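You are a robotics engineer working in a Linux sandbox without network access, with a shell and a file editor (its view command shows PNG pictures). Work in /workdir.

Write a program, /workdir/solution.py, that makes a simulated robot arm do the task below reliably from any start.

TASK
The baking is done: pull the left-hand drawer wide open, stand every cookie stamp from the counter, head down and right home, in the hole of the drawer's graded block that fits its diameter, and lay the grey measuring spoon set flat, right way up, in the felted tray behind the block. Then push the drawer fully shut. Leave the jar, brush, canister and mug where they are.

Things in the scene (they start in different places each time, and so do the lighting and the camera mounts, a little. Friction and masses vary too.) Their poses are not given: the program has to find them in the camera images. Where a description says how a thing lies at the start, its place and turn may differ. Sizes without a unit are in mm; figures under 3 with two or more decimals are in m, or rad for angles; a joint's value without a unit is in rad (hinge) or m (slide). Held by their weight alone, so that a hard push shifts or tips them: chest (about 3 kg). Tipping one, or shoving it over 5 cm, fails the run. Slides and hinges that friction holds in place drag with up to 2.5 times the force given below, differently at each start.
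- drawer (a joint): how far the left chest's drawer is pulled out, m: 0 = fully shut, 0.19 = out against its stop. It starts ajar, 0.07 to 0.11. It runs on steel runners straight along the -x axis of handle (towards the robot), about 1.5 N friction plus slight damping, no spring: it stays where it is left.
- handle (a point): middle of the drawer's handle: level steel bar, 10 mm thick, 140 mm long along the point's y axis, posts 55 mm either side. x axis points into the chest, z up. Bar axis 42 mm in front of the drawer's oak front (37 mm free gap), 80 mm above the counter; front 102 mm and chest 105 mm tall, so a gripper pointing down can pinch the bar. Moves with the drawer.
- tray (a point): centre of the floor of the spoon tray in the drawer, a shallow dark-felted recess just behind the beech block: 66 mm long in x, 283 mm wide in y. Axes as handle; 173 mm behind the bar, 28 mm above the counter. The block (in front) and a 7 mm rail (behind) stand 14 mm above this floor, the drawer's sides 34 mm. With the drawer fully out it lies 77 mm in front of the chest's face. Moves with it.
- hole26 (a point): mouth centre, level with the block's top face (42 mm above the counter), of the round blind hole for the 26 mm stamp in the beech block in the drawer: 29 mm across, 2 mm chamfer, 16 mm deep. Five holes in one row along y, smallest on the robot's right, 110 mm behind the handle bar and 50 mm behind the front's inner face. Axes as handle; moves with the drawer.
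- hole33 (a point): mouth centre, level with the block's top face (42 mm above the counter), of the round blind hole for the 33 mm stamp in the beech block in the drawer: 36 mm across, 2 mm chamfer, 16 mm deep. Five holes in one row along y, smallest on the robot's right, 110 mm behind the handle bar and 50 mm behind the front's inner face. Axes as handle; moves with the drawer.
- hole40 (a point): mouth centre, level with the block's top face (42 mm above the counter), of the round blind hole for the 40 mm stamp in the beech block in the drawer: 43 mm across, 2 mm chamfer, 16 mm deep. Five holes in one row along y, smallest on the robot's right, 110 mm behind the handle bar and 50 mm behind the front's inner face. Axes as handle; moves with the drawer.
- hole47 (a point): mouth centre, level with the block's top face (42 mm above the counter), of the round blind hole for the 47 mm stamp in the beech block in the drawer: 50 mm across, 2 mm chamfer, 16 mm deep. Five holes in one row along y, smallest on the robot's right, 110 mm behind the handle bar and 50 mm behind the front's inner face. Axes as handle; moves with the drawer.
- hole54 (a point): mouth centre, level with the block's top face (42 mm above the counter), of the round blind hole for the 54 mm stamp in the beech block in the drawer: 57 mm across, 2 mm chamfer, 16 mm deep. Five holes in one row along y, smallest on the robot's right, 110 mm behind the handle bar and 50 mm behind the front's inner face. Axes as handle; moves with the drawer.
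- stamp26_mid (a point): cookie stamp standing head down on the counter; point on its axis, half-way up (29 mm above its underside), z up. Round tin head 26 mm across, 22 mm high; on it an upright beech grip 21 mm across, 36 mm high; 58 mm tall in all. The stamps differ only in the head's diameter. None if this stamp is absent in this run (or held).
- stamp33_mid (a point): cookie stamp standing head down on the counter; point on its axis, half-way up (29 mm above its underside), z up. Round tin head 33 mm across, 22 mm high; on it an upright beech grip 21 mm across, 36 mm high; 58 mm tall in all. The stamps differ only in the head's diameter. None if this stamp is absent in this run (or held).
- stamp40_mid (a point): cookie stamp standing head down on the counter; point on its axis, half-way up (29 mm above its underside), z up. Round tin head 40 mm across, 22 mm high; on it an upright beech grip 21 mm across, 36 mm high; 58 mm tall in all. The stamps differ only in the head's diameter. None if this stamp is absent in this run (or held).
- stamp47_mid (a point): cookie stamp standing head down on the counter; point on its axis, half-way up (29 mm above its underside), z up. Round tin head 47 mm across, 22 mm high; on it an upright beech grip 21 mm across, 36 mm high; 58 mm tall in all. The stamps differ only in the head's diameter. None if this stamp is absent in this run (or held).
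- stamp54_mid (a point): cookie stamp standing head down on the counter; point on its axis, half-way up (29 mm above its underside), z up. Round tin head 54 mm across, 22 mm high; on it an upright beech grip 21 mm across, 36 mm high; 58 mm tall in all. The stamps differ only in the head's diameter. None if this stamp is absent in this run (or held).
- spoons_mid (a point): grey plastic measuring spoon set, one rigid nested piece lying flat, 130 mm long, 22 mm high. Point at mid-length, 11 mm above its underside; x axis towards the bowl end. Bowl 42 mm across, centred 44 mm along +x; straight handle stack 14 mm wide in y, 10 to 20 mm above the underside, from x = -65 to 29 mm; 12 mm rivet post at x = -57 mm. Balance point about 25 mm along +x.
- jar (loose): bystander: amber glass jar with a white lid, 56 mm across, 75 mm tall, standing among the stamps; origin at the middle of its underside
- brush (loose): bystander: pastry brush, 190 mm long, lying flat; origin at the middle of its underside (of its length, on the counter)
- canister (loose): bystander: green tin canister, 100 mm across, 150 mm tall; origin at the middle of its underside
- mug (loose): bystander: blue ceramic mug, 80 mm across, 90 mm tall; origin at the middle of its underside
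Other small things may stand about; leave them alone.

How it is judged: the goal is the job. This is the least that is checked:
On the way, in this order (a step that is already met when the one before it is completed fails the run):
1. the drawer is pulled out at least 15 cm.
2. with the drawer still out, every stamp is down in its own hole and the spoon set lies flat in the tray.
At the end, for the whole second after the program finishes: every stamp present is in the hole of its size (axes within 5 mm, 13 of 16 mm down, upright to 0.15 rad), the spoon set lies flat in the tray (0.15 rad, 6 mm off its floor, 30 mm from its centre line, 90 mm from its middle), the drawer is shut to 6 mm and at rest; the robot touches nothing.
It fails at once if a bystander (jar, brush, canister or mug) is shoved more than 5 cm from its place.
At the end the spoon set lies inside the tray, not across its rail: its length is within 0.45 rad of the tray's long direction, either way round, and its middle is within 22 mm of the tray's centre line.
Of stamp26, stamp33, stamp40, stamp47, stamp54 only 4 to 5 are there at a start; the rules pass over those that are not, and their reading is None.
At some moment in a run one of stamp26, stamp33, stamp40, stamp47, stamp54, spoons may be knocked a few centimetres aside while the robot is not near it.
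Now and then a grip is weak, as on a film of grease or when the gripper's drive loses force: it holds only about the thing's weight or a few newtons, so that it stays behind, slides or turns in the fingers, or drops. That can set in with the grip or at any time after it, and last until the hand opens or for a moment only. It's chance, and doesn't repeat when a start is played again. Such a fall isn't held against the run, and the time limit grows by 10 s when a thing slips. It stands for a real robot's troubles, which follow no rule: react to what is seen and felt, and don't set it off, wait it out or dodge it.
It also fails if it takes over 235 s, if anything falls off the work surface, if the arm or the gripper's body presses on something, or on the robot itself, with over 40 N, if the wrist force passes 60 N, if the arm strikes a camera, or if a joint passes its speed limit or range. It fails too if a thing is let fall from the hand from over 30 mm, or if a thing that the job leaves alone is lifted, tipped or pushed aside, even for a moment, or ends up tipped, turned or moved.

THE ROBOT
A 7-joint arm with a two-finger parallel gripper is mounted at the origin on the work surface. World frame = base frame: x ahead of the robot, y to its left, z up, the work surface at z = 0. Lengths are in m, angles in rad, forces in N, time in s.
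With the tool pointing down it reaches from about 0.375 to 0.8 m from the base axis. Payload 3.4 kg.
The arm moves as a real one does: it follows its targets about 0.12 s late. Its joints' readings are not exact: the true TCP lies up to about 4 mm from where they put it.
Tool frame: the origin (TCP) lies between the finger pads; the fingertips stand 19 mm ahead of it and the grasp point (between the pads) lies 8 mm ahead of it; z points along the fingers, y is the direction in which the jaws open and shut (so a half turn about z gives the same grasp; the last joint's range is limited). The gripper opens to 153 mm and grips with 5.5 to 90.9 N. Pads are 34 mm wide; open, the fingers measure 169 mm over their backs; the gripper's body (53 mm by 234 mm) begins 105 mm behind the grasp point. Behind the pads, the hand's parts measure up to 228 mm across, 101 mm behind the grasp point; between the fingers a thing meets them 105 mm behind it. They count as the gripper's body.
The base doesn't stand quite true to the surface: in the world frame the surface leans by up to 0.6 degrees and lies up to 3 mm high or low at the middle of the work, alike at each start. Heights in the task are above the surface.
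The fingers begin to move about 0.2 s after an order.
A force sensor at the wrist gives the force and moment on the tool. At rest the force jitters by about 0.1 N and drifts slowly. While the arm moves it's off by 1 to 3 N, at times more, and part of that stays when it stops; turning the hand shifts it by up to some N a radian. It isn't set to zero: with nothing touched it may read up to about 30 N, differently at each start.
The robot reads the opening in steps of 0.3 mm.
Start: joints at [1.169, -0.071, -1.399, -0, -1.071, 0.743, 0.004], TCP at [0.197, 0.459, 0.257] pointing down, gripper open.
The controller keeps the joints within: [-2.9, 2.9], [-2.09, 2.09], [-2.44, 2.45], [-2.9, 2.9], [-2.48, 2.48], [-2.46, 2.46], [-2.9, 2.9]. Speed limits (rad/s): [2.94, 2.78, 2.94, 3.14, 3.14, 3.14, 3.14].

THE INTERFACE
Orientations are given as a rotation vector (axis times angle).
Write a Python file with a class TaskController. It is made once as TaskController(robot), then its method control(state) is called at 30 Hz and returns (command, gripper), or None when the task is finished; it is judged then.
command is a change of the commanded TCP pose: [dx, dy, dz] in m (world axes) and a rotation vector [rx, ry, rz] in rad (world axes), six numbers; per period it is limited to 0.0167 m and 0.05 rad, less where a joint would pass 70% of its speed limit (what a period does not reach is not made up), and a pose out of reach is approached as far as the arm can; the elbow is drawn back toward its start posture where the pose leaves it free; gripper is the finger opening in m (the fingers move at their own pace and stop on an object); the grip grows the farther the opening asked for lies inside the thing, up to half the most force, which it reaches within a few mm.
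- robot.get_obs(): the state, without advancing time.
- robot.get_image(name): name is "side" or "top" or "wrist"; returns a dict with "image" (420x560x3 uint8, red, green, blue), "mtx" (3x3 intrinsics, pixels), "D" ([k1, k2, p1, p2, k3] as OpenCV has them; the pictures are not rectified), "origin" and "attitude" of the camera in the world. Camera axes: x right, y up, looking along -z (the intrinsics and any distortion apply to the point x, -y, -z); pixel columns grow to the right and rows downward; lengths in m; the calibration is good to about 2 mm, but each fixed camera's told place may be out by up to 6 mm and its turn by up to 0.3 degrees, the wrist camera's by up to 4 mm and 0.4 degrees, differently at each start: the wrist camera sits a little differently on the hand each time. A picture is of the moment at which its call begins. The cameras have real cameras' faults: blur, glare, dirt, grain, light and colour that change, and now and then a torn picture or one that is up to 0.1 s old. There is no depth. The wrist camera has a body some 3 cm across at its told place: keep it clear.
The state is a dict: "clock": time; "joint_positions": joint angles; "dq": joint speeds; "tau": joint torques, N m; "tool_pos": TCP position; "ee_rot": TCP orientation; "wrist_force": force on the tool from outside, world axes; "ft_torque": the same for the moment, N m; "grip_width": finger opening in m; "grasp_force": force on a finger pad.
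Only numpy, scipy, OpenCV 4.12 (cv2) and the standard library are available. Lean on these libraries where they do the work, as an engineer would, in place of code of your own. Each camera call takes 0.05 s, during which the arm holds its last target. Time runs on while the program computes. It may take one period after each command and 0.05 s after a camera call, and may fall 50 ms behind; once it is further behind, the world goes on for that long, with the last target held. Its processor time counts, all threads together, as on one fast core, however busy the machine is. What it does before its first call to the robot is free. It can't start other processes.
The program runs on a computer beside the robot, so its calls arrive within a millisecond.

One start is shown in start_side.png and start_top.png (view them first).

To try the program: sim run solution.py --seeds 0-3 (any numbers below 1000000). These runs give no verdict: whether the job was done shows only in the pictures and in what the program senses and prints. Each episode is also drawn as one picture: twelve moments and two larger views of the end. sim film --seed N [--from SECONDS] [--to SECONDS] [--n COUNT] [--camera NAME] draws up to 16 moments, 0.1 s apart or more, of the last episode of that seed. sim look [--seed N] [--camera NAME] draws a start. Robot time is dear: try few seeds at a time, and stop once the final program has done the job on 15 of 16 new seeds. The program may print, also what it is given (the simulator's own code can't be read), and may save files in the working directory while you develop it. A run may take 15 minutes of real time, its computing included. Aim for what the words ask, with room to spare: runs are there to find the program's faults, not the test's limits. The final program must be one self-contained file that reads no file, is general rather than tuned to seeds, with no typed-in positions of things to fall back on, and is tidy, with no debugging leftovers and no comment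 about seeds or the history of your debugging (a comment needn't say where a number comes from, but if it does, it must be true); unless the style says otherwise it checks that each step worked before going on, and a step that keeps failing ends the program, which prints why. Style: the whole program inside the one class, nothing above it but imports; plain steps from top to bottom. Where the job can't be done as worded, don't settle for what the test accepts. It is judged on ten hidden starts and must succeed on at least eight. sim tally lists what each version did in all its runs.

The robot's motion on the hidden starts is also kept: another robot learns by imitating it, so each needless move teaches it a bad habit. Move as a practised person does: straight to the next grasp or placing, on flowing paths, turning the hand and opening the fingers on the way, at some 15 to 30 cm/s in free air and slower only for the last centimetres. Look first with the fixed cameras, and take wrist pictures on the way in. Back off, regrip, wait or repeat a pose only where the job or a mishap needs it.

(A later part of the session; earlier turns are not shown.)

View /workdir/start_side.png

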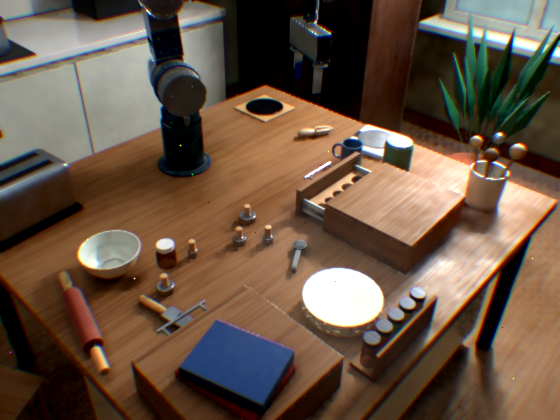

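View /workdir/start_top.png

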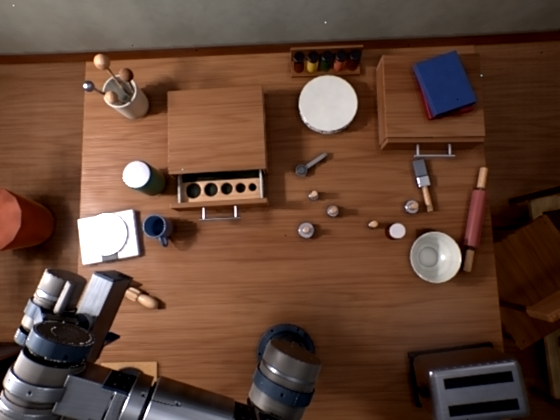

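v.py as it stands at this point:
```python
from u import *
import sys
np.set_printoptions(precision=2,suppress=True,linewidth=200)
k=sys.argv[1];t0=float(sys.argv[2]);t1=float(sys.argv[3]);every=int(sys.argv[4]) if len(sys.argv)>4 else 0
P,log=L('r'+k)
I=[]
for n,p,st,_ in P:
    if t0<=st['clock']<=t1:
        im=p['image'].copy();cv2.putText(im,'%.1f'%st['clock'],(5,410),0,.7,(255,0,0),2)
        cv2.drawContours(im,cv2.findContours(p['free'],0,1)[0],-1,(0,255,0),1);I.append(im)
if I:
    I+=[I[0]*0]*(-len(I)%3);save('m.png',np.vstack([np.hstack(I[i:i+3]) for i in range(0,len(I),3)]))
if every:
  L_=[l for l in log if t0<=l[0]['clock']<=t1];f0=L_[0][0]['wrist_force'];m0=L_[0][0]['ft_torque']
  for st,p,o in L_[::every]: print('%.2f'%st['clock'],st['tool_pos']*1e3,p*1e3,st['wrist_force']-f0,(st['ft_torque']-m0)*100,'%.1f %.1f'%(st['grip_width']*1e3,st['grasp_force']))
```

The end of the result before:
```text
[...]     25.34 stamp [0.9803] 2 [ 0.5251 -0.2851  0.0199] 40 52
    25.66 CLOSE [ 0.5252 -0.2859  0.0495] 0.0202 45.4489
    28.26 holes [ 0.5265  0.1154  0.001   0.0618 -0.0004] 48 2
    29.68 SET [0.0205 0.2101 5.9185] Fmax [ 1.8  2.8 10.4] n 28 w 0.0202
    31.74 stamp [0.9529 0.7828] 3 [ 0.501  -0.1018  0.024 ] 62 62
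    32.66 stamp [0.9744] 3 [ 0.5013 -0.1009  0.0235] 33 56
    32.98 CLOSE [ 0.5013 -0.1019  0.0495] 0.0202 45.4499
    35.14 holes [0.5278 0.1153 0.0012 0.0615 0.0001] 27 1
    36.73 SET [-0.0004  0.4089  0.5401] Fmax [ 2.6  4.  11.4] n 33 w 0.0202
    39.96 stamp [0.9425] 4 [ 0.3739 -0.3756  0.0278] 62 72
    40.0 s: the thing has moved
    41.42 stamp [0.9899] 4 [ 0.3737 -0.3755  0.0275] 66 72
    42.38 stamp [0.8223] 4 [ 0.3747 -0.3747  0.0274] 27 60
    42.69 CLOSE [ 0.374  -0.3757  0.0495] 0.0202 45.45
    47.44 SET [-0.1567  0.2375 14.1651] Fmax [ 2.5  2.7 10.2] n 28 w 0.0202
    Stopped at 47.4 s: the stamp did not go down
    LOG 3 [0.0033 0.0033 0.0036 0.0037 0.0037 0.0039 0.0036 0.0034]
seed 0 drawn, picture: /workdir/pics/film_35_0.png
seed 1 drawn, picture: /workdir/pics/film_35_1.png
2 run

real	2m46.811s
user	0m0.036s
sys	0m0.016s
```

```bash
cd /workdir; python3 v.py 4 16.9 21.9 3;python3 v.py 4 29 31 3; cp m.png m2.png; python3 v.py 3 46.2 48 1;python3 v.py 3 28.8 29.8 2; python3 v.py 3 28 48
```

View /workdir/m.png

View /workdir/pics/film_35_0.png

```text
16.90 [ 422.57 -159.91   49.48] [ 422.18 -159.68   49.  ] [0. 0. 0.] [0. 0. 0.] 22.0 0.0
17.00 [ 422.6  -159.87   49.47] [ 422.18 -159.68   49.02] [-0.85 -0.79  3.43] [-10.69  20.2    0.15] 20.2 45.4
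17.10 [ 422.62 -159.83   49.47] [ 422.18 -159.68   50.46] [-0.57 -0.67  3.34] [-13.43  15.7    0.71] 20.2 45.4
17.20 [ 422.34 -159.66   49.96] [ 422.18 -159.68   55.69] [ 0.23 -0.62 -1.3 ] [-1.39 -3.1  -0.11] 20.8 8.1
17.30 [ 420.74 -159.03   53.9 ] [ 422.18 -159.68   65.01] [-1.48  0.28 -1.48] [2.49 3.51 0.25] 20.8 7.7
17.40 [ 420.99 -159.12   63.45] [ 422.18 -159.68   78.41] [-1.11 -0.09 -1.75] [ 0.46  1.82 -0.02] 20.8 7.7
17.50 [ 421.87 -159.45   77.71] [ 422.18 -159.68   95.85] [-0.2   0.52 -1.38] [-0.7   0.3  -0.09] 20.8 7.7
17.60 [ 422.37 -159.63   95.54] [ 422.18 -159.68  115.67] [-0.32  0.77 -2.67] [-0.16  1.76  0.17] 20.8 7.7
17.70 [ 422.9  -159.83  115.7 ] [ 422.19 -159.24  135.37] [-2.1  -0.31 -0.62] [ 0.39  0.99 -0.31] 20.8 7.7
17.80 [ 423.49 -159.5   135.85] [ 422.28 -154.72  152.35] [ 0.23 -1.23  0.89] [-4.87  2.19  0.88] 20.8 7.7
17.90 [ 423.97 -155.69  153.22] [ 422.48 -144.11  165.28] [-0.02  0.   -0.3 ] [-9.21  1.32 -0.2 ] 20.8 7.7
18.00 [ 423.88 -145.41  165.92] [ 422.81 -127.37  174.12] [-1.47 -0.21 -0.6 ] [-10.61   1.17   0.49] 20.8 7.7
18.10 [ 423.58 -128.57  174.22] [ 423.26 -104.52  178.88] [-1.81 -1.57 -0.31] [-8.3   3.34 -0.81] 20.8 7.7
18.20 [ 424.22 -106.1   179.56] [423.81 -76.19 179.99] [-1.18 -3.14 -1.36] [-9.11  1.12 -0.  ] 20.8 7.7
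18.30 [424.26 -78.17 181.32] [424.39 -46.21 180.  ] [ 0.76 -0.86  0.4 ] [-4.69  0.54  0.08] 20.8 7.7
18.40 [424.05 -47.83 180.89] [424.98 -16.21 180.  ] [-0.3   0.6   0.08] [ 0.44  0.74 -0.12] 20.8 7.7
18.50 [424.15 -17.5  180.47] [425.56  13.72 179.97] [-1.35 -0.76 -1.24] [-0.78  1.55 -0.13] 20.8 7.7
18.60 [424.32  12.39 180.36] [426.1   41.2  178.88] [-2.12  1.58 -0.67] [ 2.   -1.03 -0.58] 20.8 7.7
18.70 [424.52  40.12 179.51] [426.52  62.86 175.27] [ 0.45  0.   -0.52] [ 6.65  0.82 -0.78] 20.8 7.7
18.80 [425.29  62.71 176.54] [426.82  78.39 169.  ] [-0.61  2.33  0.7 ] [8.2  1.61 0.39] 20.8 7.7
18.90 [426.11  79.01 171.07] [427.01  87.81 160.09] [ 0.12  1.19 -0.13] [10.55 -0.97  0.22] 20.8 7.7
19.00 [426.91  88.72 162.32] [427.07  91.23 148.57] [-0.66 -0.39 -0.18] [ 9.66 -0.25  0.18] 20.8 7.7
19.10 [426.96  91.79 150.11] [427.08  91.42 135.89] [-0.71  0.26  0.14] [ 7.95 -0.93  1.14] 20.8 7.7
19.25 [424.62  90.75 131.35] [427.17  91.43 119.85] [-2.58 -0.45 -1.25] [-1.51  7.54  0.21] 20.8 7.7
19.35 [427.34  91.03 122.5 ] [427.34  91.46 111.76] [ 0.46 -0.75 -1.71] [ 1.53 -9.42 -0.17] 20.8 7.7
19.45 [426.94  90.92 112.39] [427.55  91.48 105.75] [-1.07  0.61 -0.76] [ 1.21 -0.14 -0.61] 20.8 7.7
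19.55 [426.55  90.83 105.45] [427.73  91.5  101.78] [-0.35 -0.2  -1.38] [ 0.36 -0.51  0.7 ] 20.8 7.7
19.65 [427.45  91.04 101.9 ] [427.82  91.51  98.92] [-0.39  0.42 -0.22] [ 0.71 -0.21  0.25] 20.8 7.7
19.75 [428.39  91.25  99.76] [427.82  91.51  96.25] [-0.67 -0.27 -0.23] [ 0.87 -0.77 -0.23] 20.8 7.7
19.85 [428.61  91.42  97.34] [427.82  91.51  93.65] [-0.7  -0.54 -0.85] [ 0.51 -0.22  0.8 ] 20.8 7.7
19.95 [428.3   91.52  94.44] [427.82  91.51  90.95] [-0.61 -0.74 -0.07] [ 0.89  0.16 -0.33] 20.8 7.7
20.05 [428.02  91.56  91.47] [427.82  91.51  88.34] [-0.55 -0.37 -0.92] [ 1.4  -0.66  0.55] 20.8 7.7
20.15 [427.91  91.6   88.69] [427.82  91.51  85.55] [-0.13 -0.63 -0.02] [ 1.11 -0.05 -0.04] 20.8 7.7
20.25 [427.93  91.61  85.95] [427.82  91.51  82.96] [-0.47 -0.27 -0.69] [ 0.51 -0.29  0.52] 20.8 7.7
20.35 [427.88  91.62  83.27] [427.82  91.51  80.31] [-0.62 -0.4  -0.49] [-0.74 -0.45  0.09] 20.8 7.7
20.45 [427.87  91.61  80.64] [427.82  91.51  78.28] [-0.35  0.16 -0.68] [ 1.   -0.77  0.24] 20.8 7.7
20.55 [427.7   91.57  78.41] [427.82  91.51  76.55] [-0.23 -0.31 -0.64] [ 1.96 -1.11  0.09] 20.8 7.7
20.65 [427.83  91.61  76.77] [427.82  91.51  74.83] [-0.05 -0.05  0.33] [ 7.18  0.29 -0.67] 20.8 7.7
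20.75 [427.95  91.63  75.29] [427.82  91.51  73.23] [-1.01 -0.09  0.76] [1.55 8.38 1.2 ] 20.8 7.7
20.85 [427.99  91.64  73.68] [427.82  91.51  71.75] [-0.53 -0.46  1.33] [-0.02  6.    0.73] 20.8 7.7
20.95 [427.97  91.64  72.1 ] [427.82  91.51  70.27] [-0.76 -0.24  0.72] [1.08 3.94 0.96] 20.8 7.7
21.05 [427.96  91.63  70.59] [427.82  91.51  68.77] [-0.77 -0.21  0.85] [-0.13  4.03  0.85] 20.8 7.7
21.15 [427.95  91.63  69.07] [427.82  91.51  67.29] [-0.09  0.02  1.03] [0.6  1.65 0.14] 20.8 7.7
21.25 [427.93  91.63  67.57] [427.82  91.51  65.86] [ 0.14 -0.15  1.17] [-0.63  0.66  0.01] 20.8 7.7
21.35 [427.82  91.61  66.33] [427.82  91.51  66.59] [-1.22  0.47  6.91] [15.52 13.61  0.33] 20.8 8.5
21.50 [427.93  91.63  66.45] [427.82  91.51  66.59] [-2.41 -0.32  9.68] [-6.22 48.51  0.85] 20.8 7.9
21.60 [428.29  91.64  66.48] [427.82  91.51  66.59] [1.12 0.08 2.56] [  4.16 -24.81   0.29] 31.4 1.5
21.75 [428.24  91.63  66.45] [427.82  91.51  68.63] [-0.27  0.32 -0.18] [ 1.02 -0.56  0.27] 39.6 0.0
21.85 [427.09  91.38  67.41] [427.82  91.51  74.55] [ 0.48 -0.19  0.17] [ 0.37 -1.12  0.25] 39.8 0.0
29.00 [431.46 140.06 100.45] [431.11 140.4   97.2 ] [0. 0. 0.] [0. 0. 0.] 20.5 12.8
29.10 [431.89 140.39  98.26] [431.11 140.4   94.66] [-0.11  0.21 -0.26] [-0.11  1.34  0.51] 20.5 12.8
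29.20 [431.69 140.51  95.58] [431.11 140.4   92.1 ] [-0.69 -0.52 -0.62] [1.69 1.4  0.09] 20.5 12.8
29.30 [431.38 140.51  92.69] [431.11 140.4   89.4 ] [-1.25 -0.02 -0.22] [2.88 2.77 0.49] 20.5 12.8
29.40 [431.24 140.51  89.85] [431.11 140.4   86.88] [-1.18 -0.02 -0.53] [1.18 2.17 0.08] 20.5 12.8
29.50 [431.16 140.5   87.18] [431.11 140.4   84.3 ] [-1.12  0.82 -0.48] [0.2  2.15 0.52] 20.5 12.8
29.60 [431.2  140.52  84.63] [431.11 140.4   81.6 ] [-1.28  0.53 -1.36] [ 1.71  3.16 -0.57] 20.5 12.8
29.70 [431.23 140.53  81.99] [431.11 140.4   78.82] [-0.07  0.23 -1.46] [2.97 2.47 0.24] 20.5 12.8
29.80 [431.11 140.5   79.24] [431.11 140.4   77.06] [-0.82  0.99 -0.63] [4.76 2.96 0.27] 20.5 12.8
29.90 [431.01 140.47  77.22] [431.11 140.4   75.48] [-0.79  0.61  0.48] [2.59 8.12 0.68] 20.5 12.8
30.00 [431.1  140.5   75.83] [431.11 140.4   74.05] [-1.12  0.35  0.81] [ 1.9  13.16  0.64] 20.5 12.8
30.10 [431.27 140.55  74.51] [431.11 140.4   72.65] [-1.32 -0.21  1.67] [ 1.73 13.05  0.15] 20.5 12.8
30.20 [431.27 140.54  73.07] [431.11 140.4   71.34] [-0.99  0.08  1.22] [ 2.35 10.2   0.76] 20.5 12.8
30.30 [431.25 140.55  71.66] [431.11 140.4   69.96] [-0.4   0.13  1.14] [1.13 6.68 0.18] 20.5 12.8
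30.40 [431.25 140.54  70.28] [431.11 140.4   68.58] [-0.4   0.17  1.06] [1.23 5.9  0.64] 20.5 12.8
30.50 [431.23 140.49  68.86] [431.11 140.4   67.17] [-0.57  0.31  1.1 ] [1.9  6.79 0.83] 20.5 12.8
30.60 [431.22 140.47  67.44] [431.11 140.4   65.81] [-0.58 -0.03  1.35] [2.14 5.46 0.27] 20.5 12.8
30.75 [431.16 140.46  66.69] [431.11 140.4   66.94] [-2.96  0.46  8.85] [ 5.82 47.19  0.52] 20.8 13.0
30.85 [431.24 140.48  66.74] [431.11 140.4   66.94] [-1.36  0.5   8.62] [ 6.55 32.94  0.2 ] 21.7 4.2
31.00 [431.32 140.46  66.7 ] [431.11 140.4   66.96] [0.06 0.12 1.13] [  1.46 -12.09  -0.51] 38.4 0.5
46.21 [519.23 212.34 128.04] [520.49 213.16 115.71] [0. 0. 0.] [0. 0. 0.] 20.2 45.4
46.24 [520.26 212.72 124.52] [520.49 213.16 113.12] [ 0.77  0.76 -0.1 ] [ 3.45 -8.5  -1.71] 20.2 45.4
46.27 [520.56 212.82 120.81] [520.49 213.16 110.76] [ 0.62 -0.11 -0.92] [ 3.68 -6.62 -0.82] 20.2 45.4
46.31 [520.26 212.7  117.15] [520.49 213.16 108.64] [-0.68 -0.05 -1.58] [ 0.99 -0.63 -1.55] 20.2 45.4
46.34 [519.8  212.51 113.78] [520.49 213.16 106.74] [-0.17 -0.12 -2.61] [-0.01  2.36 -0.62] 20.2 45.4
46.38 [519.48 212.38 110.84] [520.49 213.16 105.08] [-0.88  0.03 -2.22] [-0.89  2.42 -1.01] 20.2 45.4
46.41 [519.36 212.33 108.37] [520.49 213.16 103.65] [-1.17  1.15 -2.31] [ 0.31  2.77 -0.68] 20.2 45.4
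46.44 [519.45 212.37 106.37] [520.49 213.16 102.43] [-1.06  0.85 -1.29] [ 0.9   1.7  -1.31] 20.2 45.4
46.48 [519.65 212.45 104.78] [520.49 213.16 101.38] [-0.43  0.4  -0.27] [ 0.09  1.23 -0.81] 20.2 45.4
46.51 [519.92 212.56 103.52] [520.49 213.16 100.42] [-0.65 -0.09 -0.68] [1.82 0.97 0.18] 20.2 45.4
46.54 [520.2  212.67 102.52] [520.49 213.16  99.61] [-0.32 -0.24 -0.79] [ 0.61 -0.17  0.53] 20.2 45.4
46.58 [520.48 212.8  101.71] [520.49 213.16  98.77] [-0.83 -0.72 -0.93] [ 0.11  0.2  -0.84] 20.2 45.4
46.61 [520.72 212.89 101.  ] [520.49 213.16  97.92] [-0.76 -0.32 -0.4 ] [ 0.41  0.48 -0.6 ] 20.2 45.4
46.64 [520.94 212.98 100.35] [520.49 213.16  97.09] [-0.36 -0.79 -1.01] [ 0.42  0.84 -0.63] 20.2 45.4
46.67 [521.1  213.04  99.68] [520.49 213.16  96.25] [-0.41  0.08 -0.95] [ 0.73 -0.11 -0.23] 20.2 45.4
46.71 [521.21 213.09  98.97] [520.49 213.16  95.39] [ 0.32 -0.38 -1.3 ] [ 0.62 -0.07 -0.76] 20.2 45.4
46.74 [521.26 213.12  98.19] [520.49 213.16  94.51] [ 0.19 -0.97 -0.55] [0.27 0.28 0.31] 20.2 45.4
46.77 [521.26 213.11  97.35] [520.49 213.16  93.66] [ 0.07 -0.77 -0.56] [ 0.85  0.52 -0.26] 20.2 45.4
46.81 [521.21 213.09  96.43] [520.49 213.16  92.84] [ 0.1  -0.59 -1.  ] [ 0.11  0.27 -0.77] 20.2 45.4
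46.84 [521.13 213.07  95.47] [520.49 213.16  91.99] [ 0.22 -0.11 -0.88] [ 1.06  0.57 -0.35] 20.2 45.4
46.88 [521.02 213.04  94.49] [520.49 213.16  91.14] [-0.08  0.18 -0.56] [-0.11  0.54 -1.19] 20.2 45.4
46.91 [520.93 213.07  93.55] [520.49 213.16  90.3 ] [-1.02  1.18  5.23] [32.86 12.17 -1.08] 20.2 45.5
46.94 [520.98 213.23  92.82] [520.49 213.16  89.75] [-2.34  2.93  8.44] [46.56 56.83 -4.83] 20.2 45.5
46.98 [520.79 213.29  92.14] [520.49 213.16  89.61] [-2.64  1.27  7.64] [22.36 58.54 -2.46] 20.2 45.5
47.01 [520.63 213.3   91.52] [520.49 213.16  89.6 ] [-2.73  1.08  6.96] [22.13 61.6  -3.1 ] 20.2 45.5
47.04 [520.49 213.3   90.99] [520.49 213.16  89.51] [-2.57  1.52  6.66] [25.4  60.22 -1.76] 20.2 45.5
47.08 [520.42 213.31  90.62] [520.49 213.16  89.37] [-2.27  1.71  6.48] [25.65 59.65 -2.01] 20.2 45.5
47.11 [520.38 213.31  90.38] [520.49 213.16  89.22] [-2.27  1.62  6.67] [30.26 64.57 -3.4 ] 20.2 45.5
47.14 [520.37 213.31  90.25] [520.49 213.16  89.06] [-2.62  1.75  6.89] [30.67 70.87 -2.54] 20.2 45.5
47.17 [520.39 213.33  90.2 ] [520.49 213.16  88.92] [-2.92  1.73  7.19] [32.16 74.11 -4.35] 20.2 45.5
47.21 [520.42 213.36  90.16] [520.49 213.16  88.81] [-3.13  1.64  7.73] [32.8  81.75 -3.49] 20.2 45.5
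47.24 [520.42 213.38  90.12] [520.48 213.16  88.74] [-3.07  1.58  7.78] [29.97 84.01 -3.95] 20.2 45.5
47.27 [520.42 213.4   90.06] [520.46 213.16  88.69] [-3.22  1.57  7.79] [29.82 85.58 -3.84] 20.2 45.5
47.31 [520.41 213.41  89.99] [520.43 213.16  88.65] [-3.16  1.46  7.56] [28.9  86.24 -4.04] 20.2 45.5
47.34 [520.39 213.41  89.91] [520.41 213.16  88.6 ] [-3.12  1.36  7.57] [28.5  85.84 -3.94] 20.2 45.5
47.38 [520.38 213.4   89.83] [520.39 213.16  88.53] [-3.19  1.26  7.6 ] [29.09 84.07 -4.04] 20.2 45.5
47.41 [520.36 213.41  89.77] [520.36 213.16  88.47] [-3.11  1.21  7.68] [28.92 83.62 -3.62] 20.2 45.5
47.44 [520.34 213.4   89.7 ] [520.36 213.16  89.27] [-3.24  1.31  7.74] [29.69 84.14 -4.03] 20.2 45.5
28.81 [527.86  93.11 100.96] [527.86  93.56  97.92] [0. 0. 0.] [0. 0. 0.] 19.9 45.5
28.88 [528.43  93.23  99.64] [527.86  93.56  96.17] [-0.43  0.09  0.38] [ 0.23 -1.08 -1.36] 19.9 45.5
28.94 [528.65  93.36  98.14] [527.86  93.56  94.45] [-0.68  0.05  0.25] [ 0.36  0.29 -0.45] 19.9 45.4
29.01 [528.56  93.46  96.37] [527.86  93.56  92.72] [0.06 0.37 0.3 ] [-0.46  0.59 -0.7 ] 19.9 45.4
29.07 [528.33  93.53  94.42] [527.86  93.56  90.98] [-0.27 -0.24 -0.09] [ 0.53  0.73 -0.5 ] 19.9 45.5
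29.14 [528.12  93.59  92.45] [527.86  93.56  89.16] [-0.34  0.03 -0.25] [ 0.14  0.81 -1.71] 19.9 45.4
29.21 [528.02  93.62  90.53] [527.86  93.56  87.33] [-1.02  0.17 -0.76] [-0.2   0.51 -1.45] 19.9 45.5
29.27 [527.97  93.66  88.63] [527.86  93.56  85.48] [-1.01 -0.1  -0.11] [-0.54  1.09 -0.67] 19.9 45.4
29.34 [527.97  93.67  86.78] [527.86  93.56  83.69] [-1.03 -0.5  -0.04] [-0.89  0.09 -2.22] 19.9 45.4
29.41 [527.95  93.68  84.94] [527.86  93.56  81.95] [-0.38  0.49 -0.25] [ 0.06  0.12 -0.24] 19.9 45.5
29.48 [528.08  93.75  83.41] [527.86  93.56  80.6 ] [-1.96  1.37  9.54] [22.67 36.69 -1.97] 20.2 45.5
29.54 [528.06  93.78  82.31] [527.86  93.58  80.6 ] [-2.07  0.57  9.05] [ 7.32 43.19 -2.52] 20.2 45.5
29.61 [527.94  93.78  81.61] [527.86  93.58  80.58] [-2.    0.28  9.12] [ 3.33 43.08 -1.57] 20.2 45.5
29.68 [527.91  93.77  81.44] [527.86  93.58  80.97] [-2.68  0.27  9.77] [ 4.07 52.23 -2.18] 20.2 45.4
29.79 [527.92  93.77  81.45] [527.86  93.58  80.97] [-2.82  0.48 10.46] [ 7.82 55.88 -1.92] 20.2 45.5
```

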